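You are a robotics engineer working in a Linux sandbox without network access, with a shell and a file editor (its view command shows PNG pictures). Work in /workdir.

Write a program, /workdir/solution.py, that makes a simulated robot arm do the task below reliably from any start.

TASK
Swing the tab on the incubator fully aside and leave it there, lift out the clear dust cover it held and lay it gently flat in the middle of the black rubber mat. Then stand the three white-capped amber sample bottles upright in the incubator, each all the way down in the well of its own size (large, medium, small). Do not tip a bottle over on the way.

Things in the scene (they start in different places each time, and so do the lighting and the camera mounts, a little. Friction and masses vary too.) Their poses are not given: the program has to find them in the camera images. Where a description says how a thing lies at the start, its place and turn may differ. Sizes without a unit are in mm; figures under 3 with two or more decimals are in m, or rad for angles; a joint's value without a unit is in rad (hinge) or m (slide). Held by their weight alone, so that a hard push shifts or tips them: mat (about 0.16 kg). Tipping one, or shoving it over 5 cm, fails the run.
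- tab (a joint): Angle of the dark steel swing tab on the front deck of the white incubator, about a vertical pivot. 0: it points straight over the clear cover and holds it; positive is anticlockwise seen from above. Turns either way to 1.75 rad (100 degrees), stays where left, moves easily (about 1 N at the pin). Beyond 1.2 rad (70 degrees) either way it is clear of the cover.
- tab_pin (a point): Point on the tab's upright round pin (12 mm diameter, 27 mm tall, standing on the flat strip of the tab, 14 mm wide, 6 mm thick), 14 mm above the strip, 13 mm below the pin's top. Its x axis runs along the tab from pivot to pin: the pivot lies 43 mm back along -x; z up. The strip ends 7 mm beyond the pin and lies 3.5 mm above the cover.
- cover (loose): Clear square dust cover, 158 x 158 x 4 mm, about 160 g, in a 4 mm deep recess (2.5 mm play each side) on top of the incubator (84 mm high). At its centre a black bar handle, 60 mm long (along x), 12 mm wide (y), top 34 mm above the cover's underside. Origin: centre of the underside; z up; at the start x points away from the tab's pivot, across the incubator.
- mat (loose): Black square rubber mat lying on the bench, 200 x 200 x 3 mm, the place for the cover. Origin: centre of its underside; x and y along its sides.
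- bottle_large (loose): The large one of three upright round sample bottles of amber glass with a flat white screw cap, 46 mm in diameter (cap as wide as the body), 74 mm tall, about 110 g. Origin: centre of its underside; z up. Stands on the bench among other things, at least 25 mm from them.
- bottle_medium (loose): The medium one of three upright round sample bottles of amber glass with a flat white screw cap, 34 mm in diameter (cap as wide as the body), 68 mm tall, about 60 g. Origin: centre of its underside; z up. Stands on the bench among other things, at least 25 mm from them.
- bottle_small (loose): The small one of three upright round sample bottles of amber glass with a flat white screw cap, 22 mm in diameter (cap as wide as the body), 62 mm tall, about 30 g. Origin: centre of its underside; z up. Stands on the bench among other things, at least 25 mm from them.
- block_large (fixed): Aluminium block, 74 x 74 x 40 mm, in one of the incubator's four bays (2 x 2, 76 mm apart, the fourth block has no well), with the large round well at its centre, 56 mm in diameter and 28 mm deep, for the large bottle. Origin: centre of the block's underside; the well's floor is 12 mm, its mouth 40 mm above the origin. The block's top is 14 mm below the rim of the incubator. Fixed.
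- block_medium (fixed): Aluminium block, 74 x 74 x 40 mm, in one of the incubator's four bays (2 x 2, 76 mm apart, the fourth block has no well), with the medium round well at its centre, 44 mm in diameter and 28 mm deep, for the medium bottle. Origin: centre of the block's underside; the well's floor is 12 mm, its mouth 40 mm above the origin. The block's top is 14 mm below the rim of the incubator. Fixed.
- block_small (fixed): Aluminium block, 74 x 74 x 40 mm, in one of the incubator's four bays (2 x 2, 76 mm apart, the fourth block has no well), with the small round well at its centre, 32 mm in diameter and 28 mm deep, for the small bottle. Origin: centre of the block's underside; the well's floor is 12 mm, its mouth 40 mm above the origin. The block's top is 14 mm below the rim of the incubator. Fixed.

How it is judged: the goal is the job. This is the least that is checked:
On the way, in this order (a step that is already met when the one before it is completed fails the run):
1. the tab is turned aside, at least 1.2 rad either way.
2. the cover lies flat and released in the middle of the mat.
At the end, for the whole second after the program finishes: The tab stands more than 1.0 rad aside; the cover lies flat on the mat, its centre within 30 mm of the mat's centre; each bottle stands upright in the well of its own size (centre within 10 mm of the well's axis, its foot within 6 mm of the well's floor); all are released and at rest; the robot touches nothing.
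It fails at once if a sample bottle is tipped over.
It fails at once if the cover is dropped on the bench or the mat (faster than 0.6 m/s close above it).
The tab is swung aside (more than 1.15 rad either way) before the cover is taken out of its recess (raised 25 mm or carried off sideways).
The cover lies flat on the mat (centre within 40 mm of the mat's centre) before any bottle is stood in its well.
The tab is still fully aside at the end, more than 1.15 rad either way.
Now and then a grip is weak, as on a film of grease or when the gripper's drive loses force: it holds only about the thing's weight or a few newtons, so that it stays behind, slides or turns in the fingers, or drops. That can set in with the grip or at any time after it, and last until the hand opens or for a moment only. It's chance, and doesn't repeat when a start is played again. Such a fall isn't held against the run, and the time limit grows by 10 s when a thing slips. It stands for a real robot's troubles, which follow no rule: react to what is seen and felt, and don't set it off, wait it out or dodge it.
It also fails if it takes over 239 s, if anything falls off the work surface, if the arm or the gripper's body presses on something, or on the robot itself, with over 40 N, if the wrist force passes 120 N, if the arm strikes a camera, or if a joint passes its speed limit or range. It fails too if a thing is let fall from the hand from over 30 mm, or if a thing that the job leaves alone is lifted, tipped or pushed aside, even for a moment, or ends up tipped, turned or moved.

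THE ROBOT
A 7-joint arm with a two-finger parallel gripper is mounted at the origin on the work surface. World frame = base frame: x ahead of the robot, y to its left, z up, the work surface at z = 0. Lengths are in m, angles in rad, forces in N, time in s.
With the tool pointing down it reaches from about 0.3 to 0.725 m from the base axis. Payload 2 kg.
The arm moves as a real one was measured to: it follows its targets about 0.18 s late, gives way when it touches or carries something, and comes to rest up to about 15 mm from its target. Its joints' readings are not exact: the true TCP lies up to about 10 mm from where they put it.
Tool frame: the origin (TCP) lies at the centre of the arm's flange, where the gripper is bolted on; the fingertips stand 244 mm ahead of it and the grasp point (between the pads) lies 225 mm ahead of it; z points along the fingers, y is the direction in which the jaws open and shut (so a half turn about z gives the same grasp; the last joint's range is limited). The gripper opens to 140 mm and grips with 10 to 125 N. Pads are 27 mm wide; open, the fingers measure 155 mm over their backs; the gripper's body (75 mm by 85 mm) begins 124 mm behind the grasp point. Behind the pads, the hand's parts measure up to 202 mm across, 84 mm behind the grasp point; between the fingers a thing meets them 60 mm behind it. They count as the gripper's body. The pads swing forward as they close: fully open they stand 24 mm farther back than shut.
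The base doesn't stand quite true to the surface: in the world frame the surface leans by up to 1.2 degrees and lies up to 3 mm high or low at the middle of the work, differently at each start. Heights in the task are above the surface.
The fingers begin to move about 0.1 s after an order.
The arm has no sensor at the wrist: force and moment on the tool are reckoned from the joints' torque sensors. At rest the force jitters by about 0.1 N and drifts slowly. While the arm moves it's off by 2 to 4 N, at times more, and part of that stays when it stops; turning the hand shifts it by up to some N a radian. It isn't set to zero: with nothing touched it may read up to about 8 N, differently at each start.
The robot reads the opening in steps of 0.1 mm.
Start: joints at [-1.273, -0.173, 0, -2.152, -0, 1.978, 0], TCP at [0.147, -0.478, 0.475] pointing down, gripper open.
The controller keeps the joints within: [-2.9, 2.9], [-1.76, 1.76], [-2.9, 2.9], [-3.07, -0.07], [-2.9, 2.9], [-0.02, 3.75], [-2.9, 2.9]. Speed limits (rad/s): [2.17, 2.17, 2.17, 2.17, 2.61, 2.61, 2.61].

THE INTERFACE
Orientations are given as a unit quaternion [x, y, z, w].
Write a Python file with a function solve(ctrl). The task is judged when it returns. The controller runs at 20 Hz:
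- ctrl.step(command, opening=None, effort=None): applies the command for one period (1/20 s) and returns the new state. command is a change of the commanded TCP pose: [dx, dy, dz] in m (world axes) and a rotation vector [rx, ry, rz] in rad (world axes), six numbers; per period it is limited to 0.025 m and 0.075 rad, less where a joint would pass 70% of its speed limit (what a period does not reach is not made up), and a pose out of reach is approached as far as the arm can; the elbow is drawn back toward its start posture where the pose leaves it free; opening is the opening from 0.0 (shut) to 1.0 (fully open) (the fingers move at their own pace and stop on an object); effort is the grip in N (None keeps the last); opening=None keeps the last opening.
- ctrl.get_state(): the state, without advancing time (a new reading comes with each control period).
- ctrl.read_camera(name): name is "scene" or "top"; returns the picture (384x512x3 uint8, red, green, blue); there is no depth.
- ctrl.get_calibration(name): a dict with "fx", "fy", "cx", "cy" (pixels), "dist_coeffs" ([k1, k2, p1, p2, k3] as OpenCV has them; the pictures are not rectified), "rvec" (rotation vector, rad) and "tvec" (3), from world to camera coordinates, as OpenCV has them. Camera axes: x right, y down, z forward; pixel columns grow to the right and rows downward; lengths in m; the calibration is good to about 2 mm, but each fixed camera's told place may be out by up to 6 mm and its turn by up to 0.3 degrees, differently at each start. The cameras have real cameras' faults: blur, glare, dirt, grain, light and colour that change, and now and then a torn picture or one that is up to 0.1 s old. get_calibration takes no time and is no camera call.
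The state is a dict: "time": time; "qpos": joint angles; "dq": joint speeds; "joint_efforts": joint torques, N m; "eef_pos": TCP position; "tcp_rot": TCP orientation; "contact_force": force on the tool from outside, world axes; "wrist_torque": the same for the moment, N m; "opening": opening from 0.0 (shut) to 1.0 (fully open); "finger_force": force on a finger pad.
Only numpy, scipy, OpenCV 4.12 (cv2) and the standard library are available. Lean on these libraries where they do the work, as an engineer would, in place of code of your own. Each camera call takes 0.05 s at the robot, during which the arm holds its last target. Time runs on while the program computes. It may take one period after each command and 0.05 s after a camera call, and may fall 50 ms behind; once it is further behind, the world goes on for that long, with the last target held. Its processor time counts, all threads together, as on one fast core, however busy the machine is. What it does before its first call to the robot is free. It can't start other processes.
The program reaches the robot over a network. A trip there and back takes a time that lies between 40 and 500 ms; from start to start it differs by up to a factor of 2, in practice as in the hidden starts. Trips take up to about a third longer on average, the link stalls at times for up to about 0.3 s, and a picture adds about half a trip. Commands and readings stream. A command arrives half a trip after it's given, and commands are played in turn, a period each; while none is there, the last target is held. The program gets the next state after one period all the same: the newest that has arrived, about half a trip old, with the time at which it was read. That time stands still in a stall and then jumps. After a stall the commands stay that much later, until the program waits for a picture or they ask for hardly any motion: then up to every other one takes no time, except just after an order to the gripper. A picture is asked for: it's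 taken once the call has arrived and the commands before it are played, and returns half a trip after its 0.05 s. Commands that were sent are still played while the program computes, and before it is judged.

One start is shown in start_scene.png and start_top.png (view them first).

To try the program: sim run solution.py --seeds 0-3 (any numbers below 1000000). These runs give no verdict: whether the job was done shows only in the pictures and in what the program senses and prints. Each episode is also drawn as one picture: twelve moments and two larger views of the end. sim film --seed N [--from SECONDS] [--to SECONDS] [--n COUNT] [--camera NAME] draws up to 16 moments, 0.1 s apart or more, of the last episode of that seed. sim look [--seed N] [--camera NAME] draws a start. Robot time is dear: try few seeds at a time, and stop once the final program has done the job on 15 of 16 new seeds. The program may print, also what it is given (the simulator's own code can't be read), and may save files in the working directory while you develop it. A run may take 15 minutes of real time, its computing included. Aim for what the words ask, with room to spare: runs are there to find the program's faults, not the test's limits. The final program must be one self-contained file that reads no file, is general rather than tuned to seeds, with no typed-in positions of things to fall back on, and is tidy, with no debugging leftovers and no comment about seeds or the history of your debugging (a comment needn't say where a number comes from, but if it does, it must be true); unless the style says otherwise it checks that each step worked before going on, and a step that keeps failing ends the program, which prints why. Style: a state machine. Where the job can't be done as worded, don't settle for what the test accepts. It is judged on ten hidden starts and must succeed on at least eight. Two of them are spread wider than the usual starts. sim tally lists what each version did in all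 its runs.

View /workdir/start_scene.png

View /workdir/start_top.png

```bash
cd /workdir; ls -la; sim --help; nproc; python3 -c "import cv2,scipy,numpy;print(cv2.__version__,scipy.__version__,numpy.__version__)"; python3 -c "import matplotlib"
```

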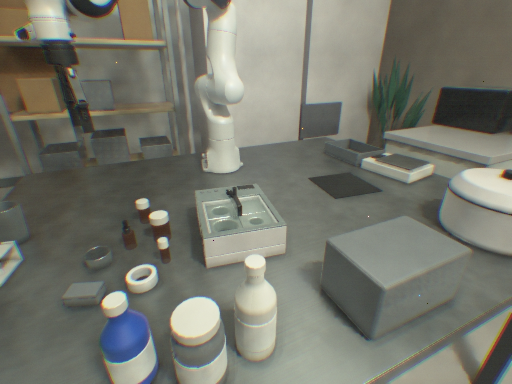

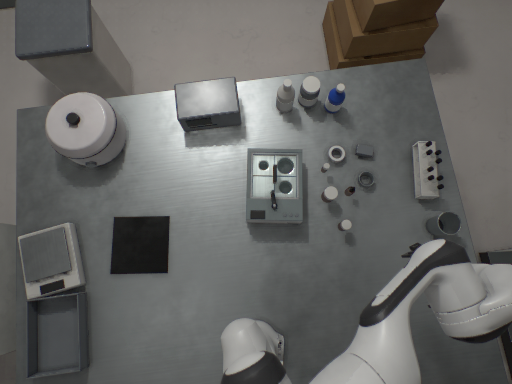

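```text
total 492
drwxr-xr-x  3 agent agent   4096 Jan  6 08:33 .
drwxr-xr-x 23 root  root    4096 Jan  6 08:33 ..
drwxr-xr-x  2 agent agent   4096 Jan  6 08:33 pics
-rw-r--r--  1 agent agent 267211 Jan  1  1970 start_scene.png
-rw-r--r--  1 agent agent 219427 Jan  1  1970 start_top.png
usage: sim [-h] {run,look,film,tally} ...

positional arguments:
  {run,look,film,tally}

options:
  -h, --help            show this help message and exit
4
4.12.0 1.16.1 2.3.5
Traceback (most recent call last):
  File "<string>", line 1, in <module>
    import matplotlib
ModuleNotFoundError: No module named 'matplotlib'
```

```bash
cd /workdir; for c in run look film tally; do sim $c --help; done; ls pics; python3 -c "
import cv2
a=cv2.imread('start_top.png')[130:250,230:390];b=cv2.imread('start_scene.png')[170:300,70:300]
cv2.imwrite('/tmp/a.png',cv2.resize(a,None,fx=7,fy=7,interpolation=cv2.INTER_CUBIC))
cv2.imwrite('/tmp/b.png',cv2.resize(b,None,fx=6,fy=6,interpolation=cv2.INTER_CUBIC))"
```

View /tmp/a.png

View /tmp/b.png

```text
usage: sim run [-h] [--seeds SEEDS] [--film] program

positional arguments:
  program

options:
  -h, --help     show this help message and exit
  --seeds SEEDS
  --film
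usage: sim look [-h] [--seed SEED] [--camera CAMERA]

options:
  -h, --help       show this help message and exit
  --seed SEED
  --camera CAMERA
usage: sim film [-h] [--seed SEED] [--from START] [--to STOP] [--n N]
                [--camera CAMERA]

options:
  -h, --help       show this help message and exit
  --seed SEED
  --from START
  --to STOP
  --n N
  --camera CAMERA
usage: sim tally [-h] [program]

positional arguments:
  program

options:
  -h, --help  show this help message and exit
```

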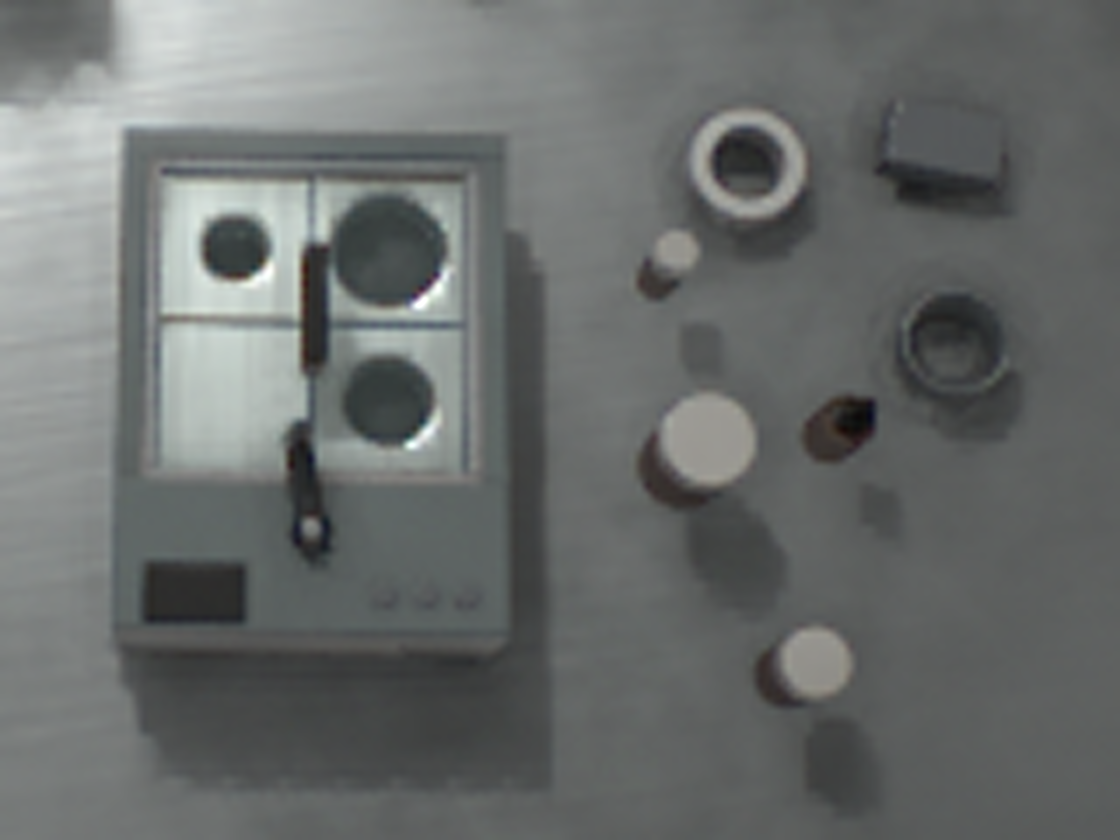

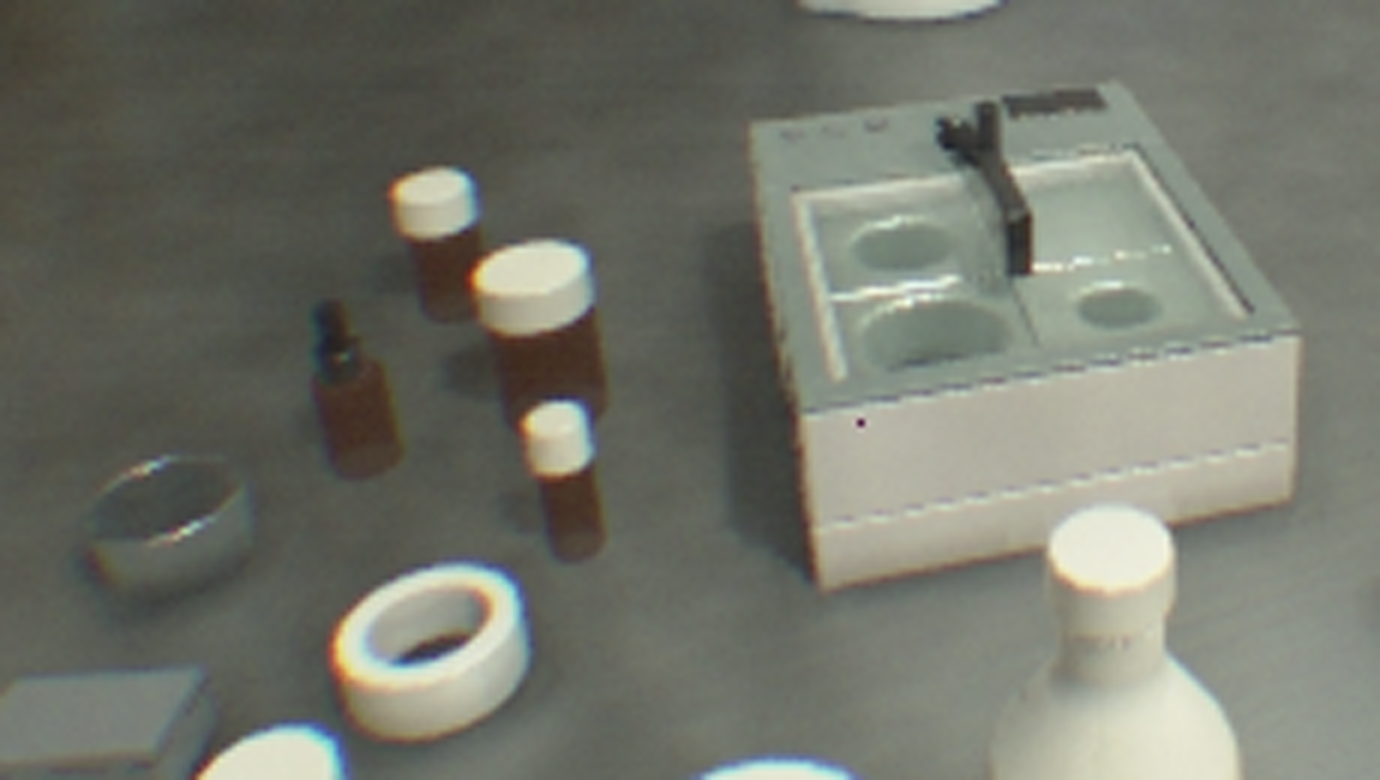

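```bash
cd /workdir; time (for s in 0 1 2 3 4 5 6 7 8 9 10 11; do sim look --seed $s --camera top; sim look --seed $s --camera scene; done); ls pics; sim look --seed 0
```

```text
picture: /workdir/pics/look_1.png
picture: /workdir/pics/look_2.png
picture: /workdir/pics/look_3.png
picture: /workdir/pics/look_4.png
picture: /workdir/pics/look_5.png
picture: /workdir/pics/look_6.png
picture: /workdir/pics/look_7.png
picture: /workdir/pics/look_8.png
picture: /workdir/pics/look_9.png
picture: /workdir/pics/look_10.png
picture: /workdir/pics/look_11.png
picture: /workdir/pics/look_12.png
picture: /workdir/pics/look_13.png
picture: /workdir/pics/look_14.png
picture: /workdir/pics/look_15.png
picture: /workdir/pics/look_16.png
picture: /workdir/pics/look_17.png
picture: /workdir/pics/look_18.png
picture: /workdir/pics/look_19.png
picture: /workdir/pics/look_20.png
picture: /workdir/pics/look_21.png
picture: /workdir/pics/look_22.png
picture: /workdir/pics/look_23.png
picture: /workdir/pics/look_24.png
look_1.png
look_10.png
look_11.png
look_12.png
look_13.png
look_14.png
look_15.png
look_16.png
look_17.png
look_18.png
look_19.png
look_2.png
look_20.png
look_21.png
look_22.png
look_23.png
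look_24.png
look_3.png
look_4.png
look_5.png
look_6.png
look_7.png
look_8.png
look_9.png
picture: /workdir/pics/look_25.png

real	0m36.410s
user	0m0.613s
sys	0m0.184s
```

```bash
cd /workdir; python3 -c "
import cv2,numpy as np
T=[cv2.imread(f'pics/look_{2*i+1}.png') for i in range(12)];S=[cv2.imread(f'pics/look_{2*i+2}.png') for i in range(12)]
print(T[0].shape, cv2.imread('pics/look_25.png').shape)
for n,L in (('T',T),('S',S)): cv2.imwrite(f'/tmp/{n}.png',np.vstack([np.hstack(L[i*4:i*4+4]) for i in range(3)]))"
```

View /tmp/T.png

View /tmp/S.png

```text
(384, 512, 3) (384, 512, 3)
```

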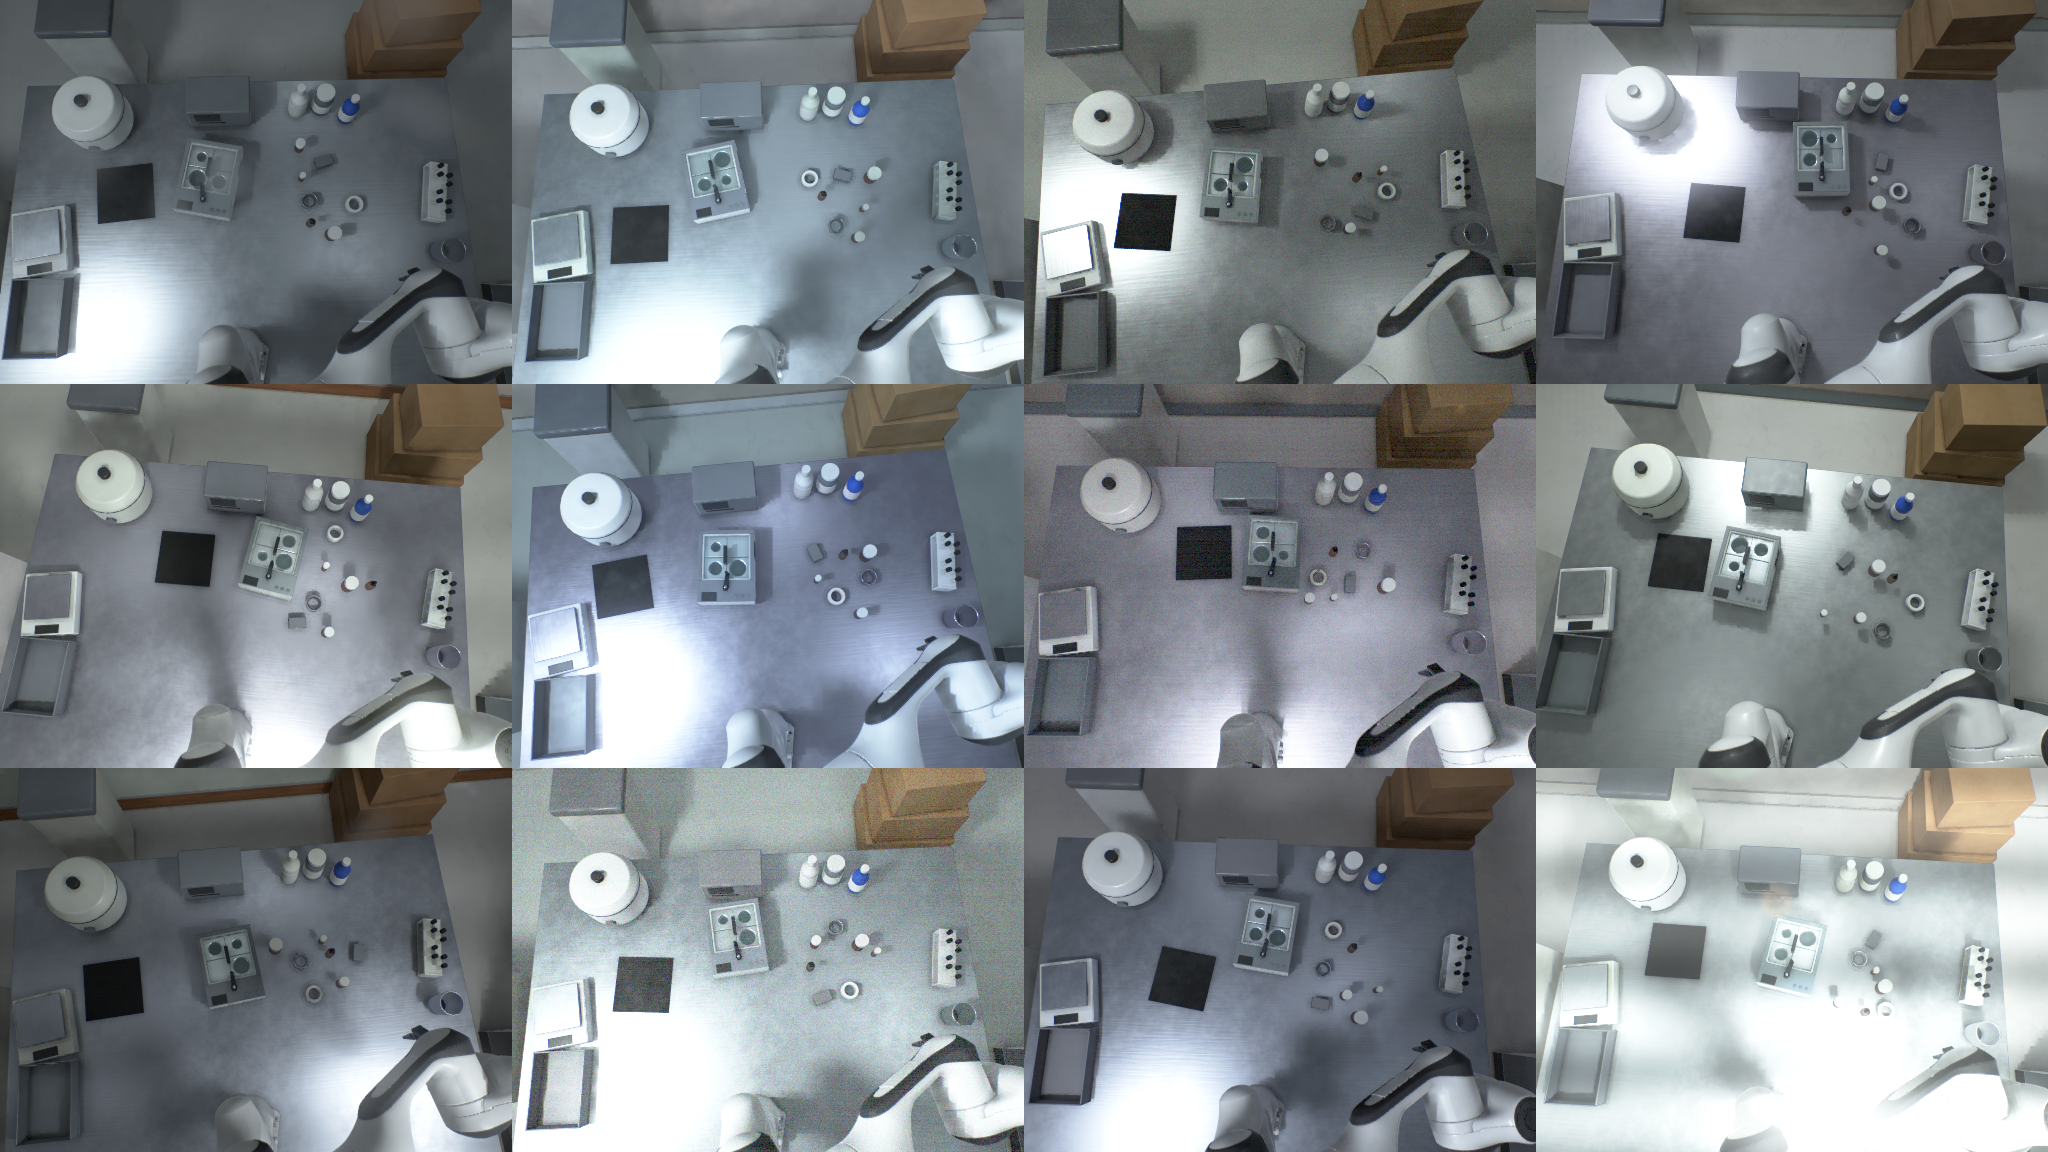

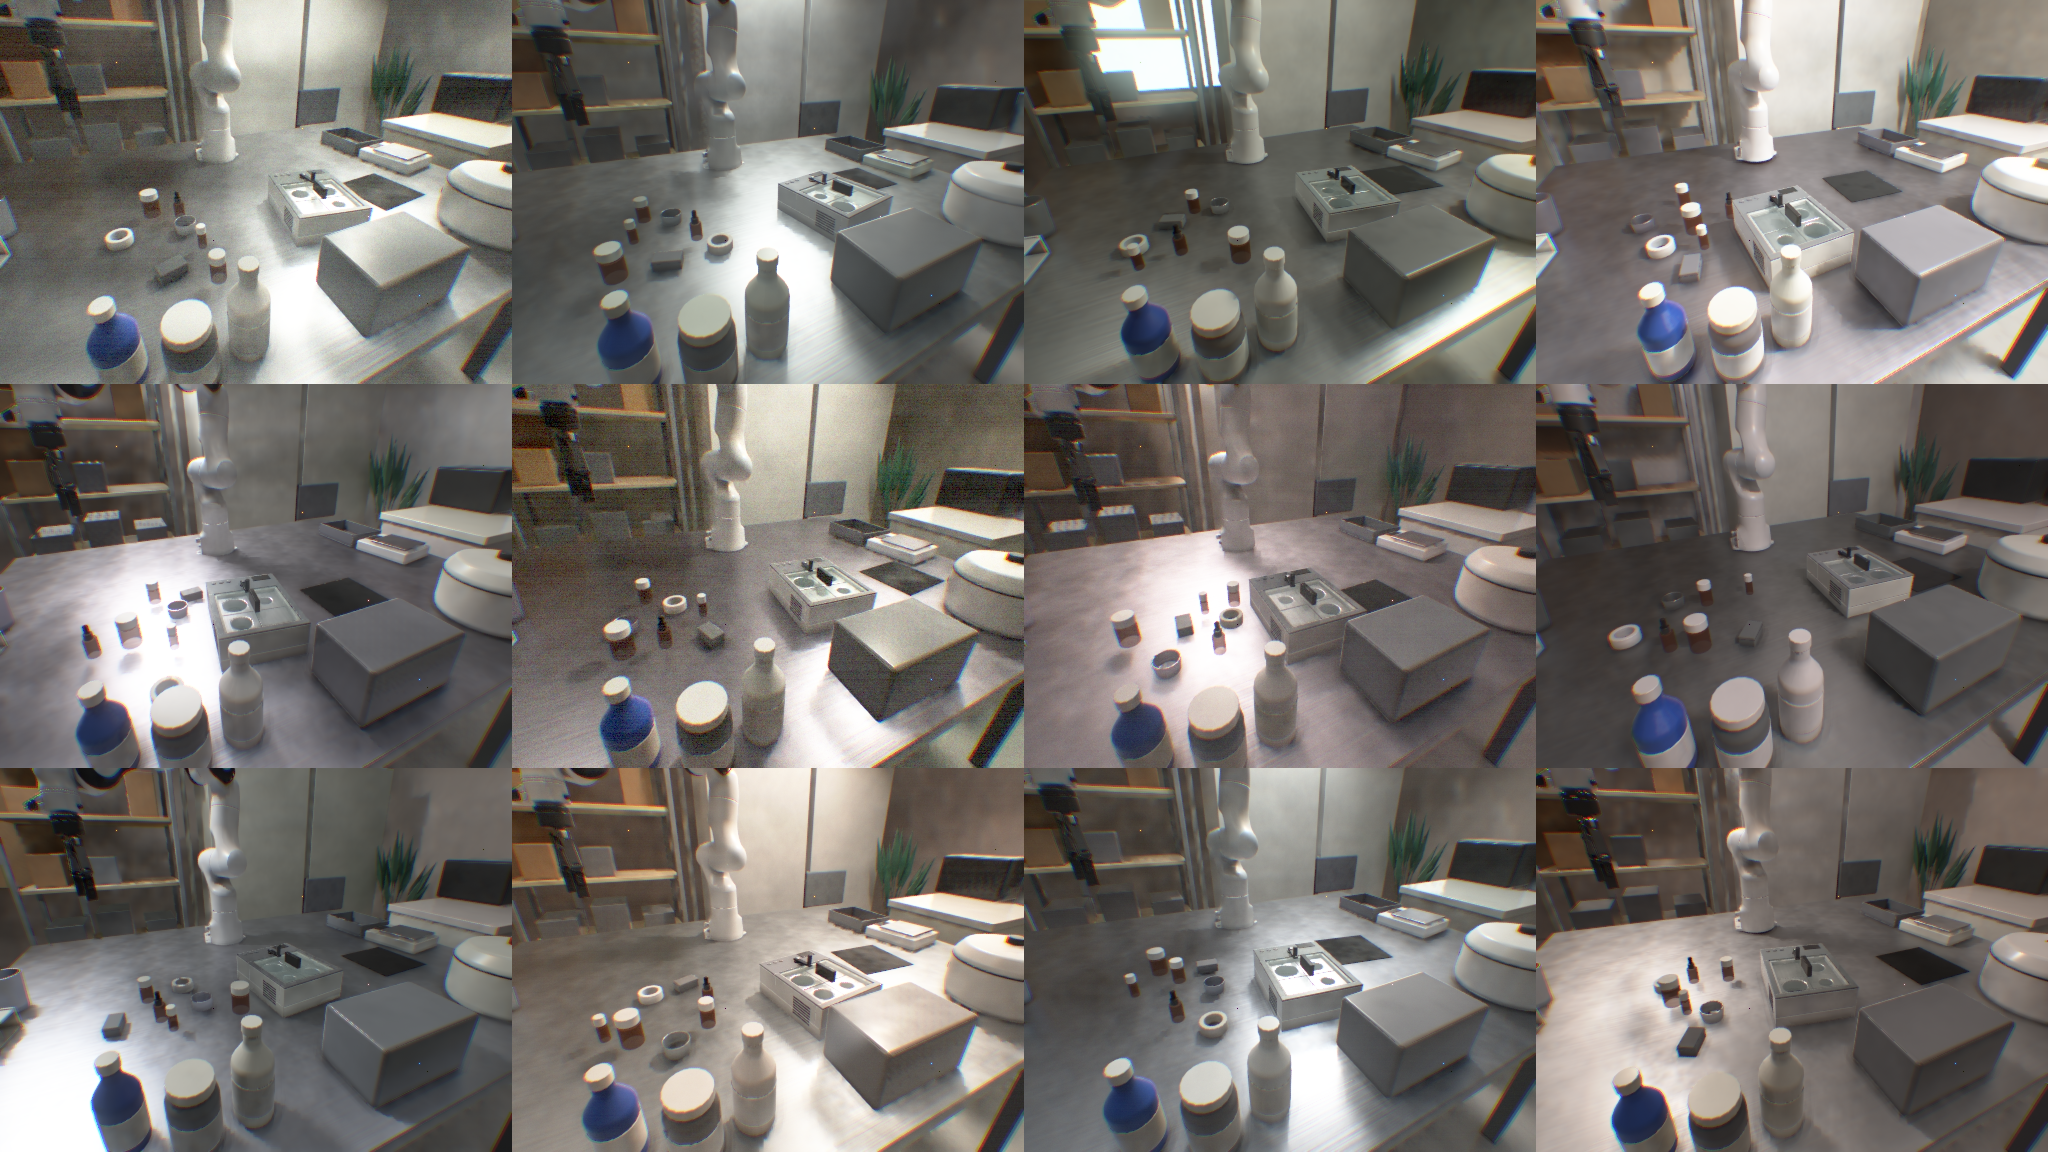

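```bash
cd /workdir; mkdir -p data dev; cat > dev/grab.py <<'E'
import numpy as np, pickle, os, time
def solve(ctrl):
    d={}
    t0=ctrl.get_state()['time']
    for c in ('top','scene'):
        d[c+'_cal']=ctrl.get_calibration(c)
        d[c]=[ctrl.read_camera(c) for _ in range(4)]
    s=ctrl.step([0]*6)
    d['state']=s
    print(t0,s['time'])
    n=len([f for f in os.listdir('/workdir/data') if f.startswith('g')])
    pickle.dump(d,open('/workdir/data/g%d_%d.pkl'%(time.time()*1000,os.getpid()),'wb'))
    print(d['top_cal'],d['scene_cal'],s)
E
time sim run dev/grab.py --seeds 0-1; ls data
```

```text
seed 0: ran (8.67 s)
  peaks (forces smoothed over 0.04 s; joint_speed as a share of its limit): {'wrist_N': 0.06, 'joint_speed': 0.0}
  printed:
    0.0 6.8083
    {'fx': 347.74, 'fy': 347.74, 'cx': 256.54, 'cy': 192.328, 'dist_coeffs': array([0., 0., 0., 0., 0.]), 'rvec': array([ 2.07515143, -2.13077903,  0.21593596]), 'tvec': array([-0.05234236,  0.51305764,  1.12518954])} {'fx': 265.7422222222222, 'fy': 265.7422222222222, 'cx': 255.5, 'cy': 191.5, 'dist_coeffs': array([ 0.001 , -0.0002,  0.    ,  0.    ,  0.    ]), 'rvec': array([ 1.78636702,  1.13979169, -0.67628463]), 'tvec': array([-0.16520335, -0.14007367,  1.18255937])} {'time': 6.8083, 'qpos': array([-1.27299708e+00, -1.74365576e-01,  4.26115333e-05, -2.15075933e+00,
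            1.39659683e-06,  1.97811560e+00, -3.56439515e-06]), 'dq': array([ 0.00045056,  0.00094441, -0.00022991, -0.00074055,  0.00099562,
            0.00099899,  0.00033177]), 'joint_efforts': array([ -1.72900316, -27.36785298,  -1.91321319,  26.52360818,
             0.24859724,   3.42337551,   0.24012495]), 'eef_pos': array([ 0.14673233, -0.47799443,  0.47599897]), 'tcp_rot': array([ 8.04194964e-01, -5.94364970e-01,  6.90531935e-04,  5.14160910e-04]), 'contact_force': array([ 2.57132177,  2.26361265, -4.69584863]), 'wrist_torque': array([ 0.39000485, -0.17720261,  0.1160187 ]), 'finger_force': 0.0, 'opening': 1.0}
seed 1: ran (5.72 s)
  peaks (forces smoothed over 0.04 s; joint_speed as a share of its limit): {'wrist_N': 0.08, 'joint_speed': 0.0}
  printed:
    0.0 4.0917
    {'fx': 347.74, 'fy': 347.74, 'cx': 256.54, 'cy': 192.328, 'dist_coeffs': array([0., 0., 0., 0., 0.]), 'rvec': array([ 2.06759343, -2.15299917,  0.21511032]), 'tvec': array([-0.02943494,  0.51061963,  1.15026065])} {'fx': 265.7422222222222, 'fy': 265.7422222222222, 'cx': 255.5, 'cy': 191.5, 'dist_coeffs': array([ 0.001 , -0.0002,  0.    ,  0.    ,  0.    ]), 'rvec': array([ 1.7603028 ,  1.06665387, -0.69309769]), 'tvec': array([-0.19090709, -0.11448088,  1.17840447])} {'time': 4.0917, 'qpos': array([-1.27298937e+00, -1.74376714e-01, -1.14331605e-06, -2.15075347e+00,
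           -7.97833812e-06,  1.97810081e+00,  2.11031851e-05]), 'dq': array([-0.00057559, -0.00059539, -0.00087977,  0.00029619, -0.00058863,
            0.00098709,  0.00010619]), 'joint_efforts': array([  1.15206491, -26.08922972,   1.06772726,  23.77773692,
             0.75735456,   2.37659873,   0.07995934]), 'eef_pos': array([ 0.14671319, -0.4779981 ,  0.47600601]), 'tcp_rot': array([ 8.04178217e-01, -5.94387627e-01,  6.91114628e-04,  5.15231756e-04]), 'contact_force': array([-0.61368405, -2.66894569, -1.17333478]), 'wrist_torque': array([ 0.02014757,  0.01180407, -0.05191394]), 'finger_force': 0.0, 'opening': 1.0}
seed 0 drawn, picture: /workdir/pics/film_2_0.png
seed 1 drawn, picture: /workdir/pics/film_2_1.png
2 run
g1799224566383_2266.pkl
g1799224568291_2265.pkl

real	0m9.861s
user	0m0.036s
sys	0m0.000s
```

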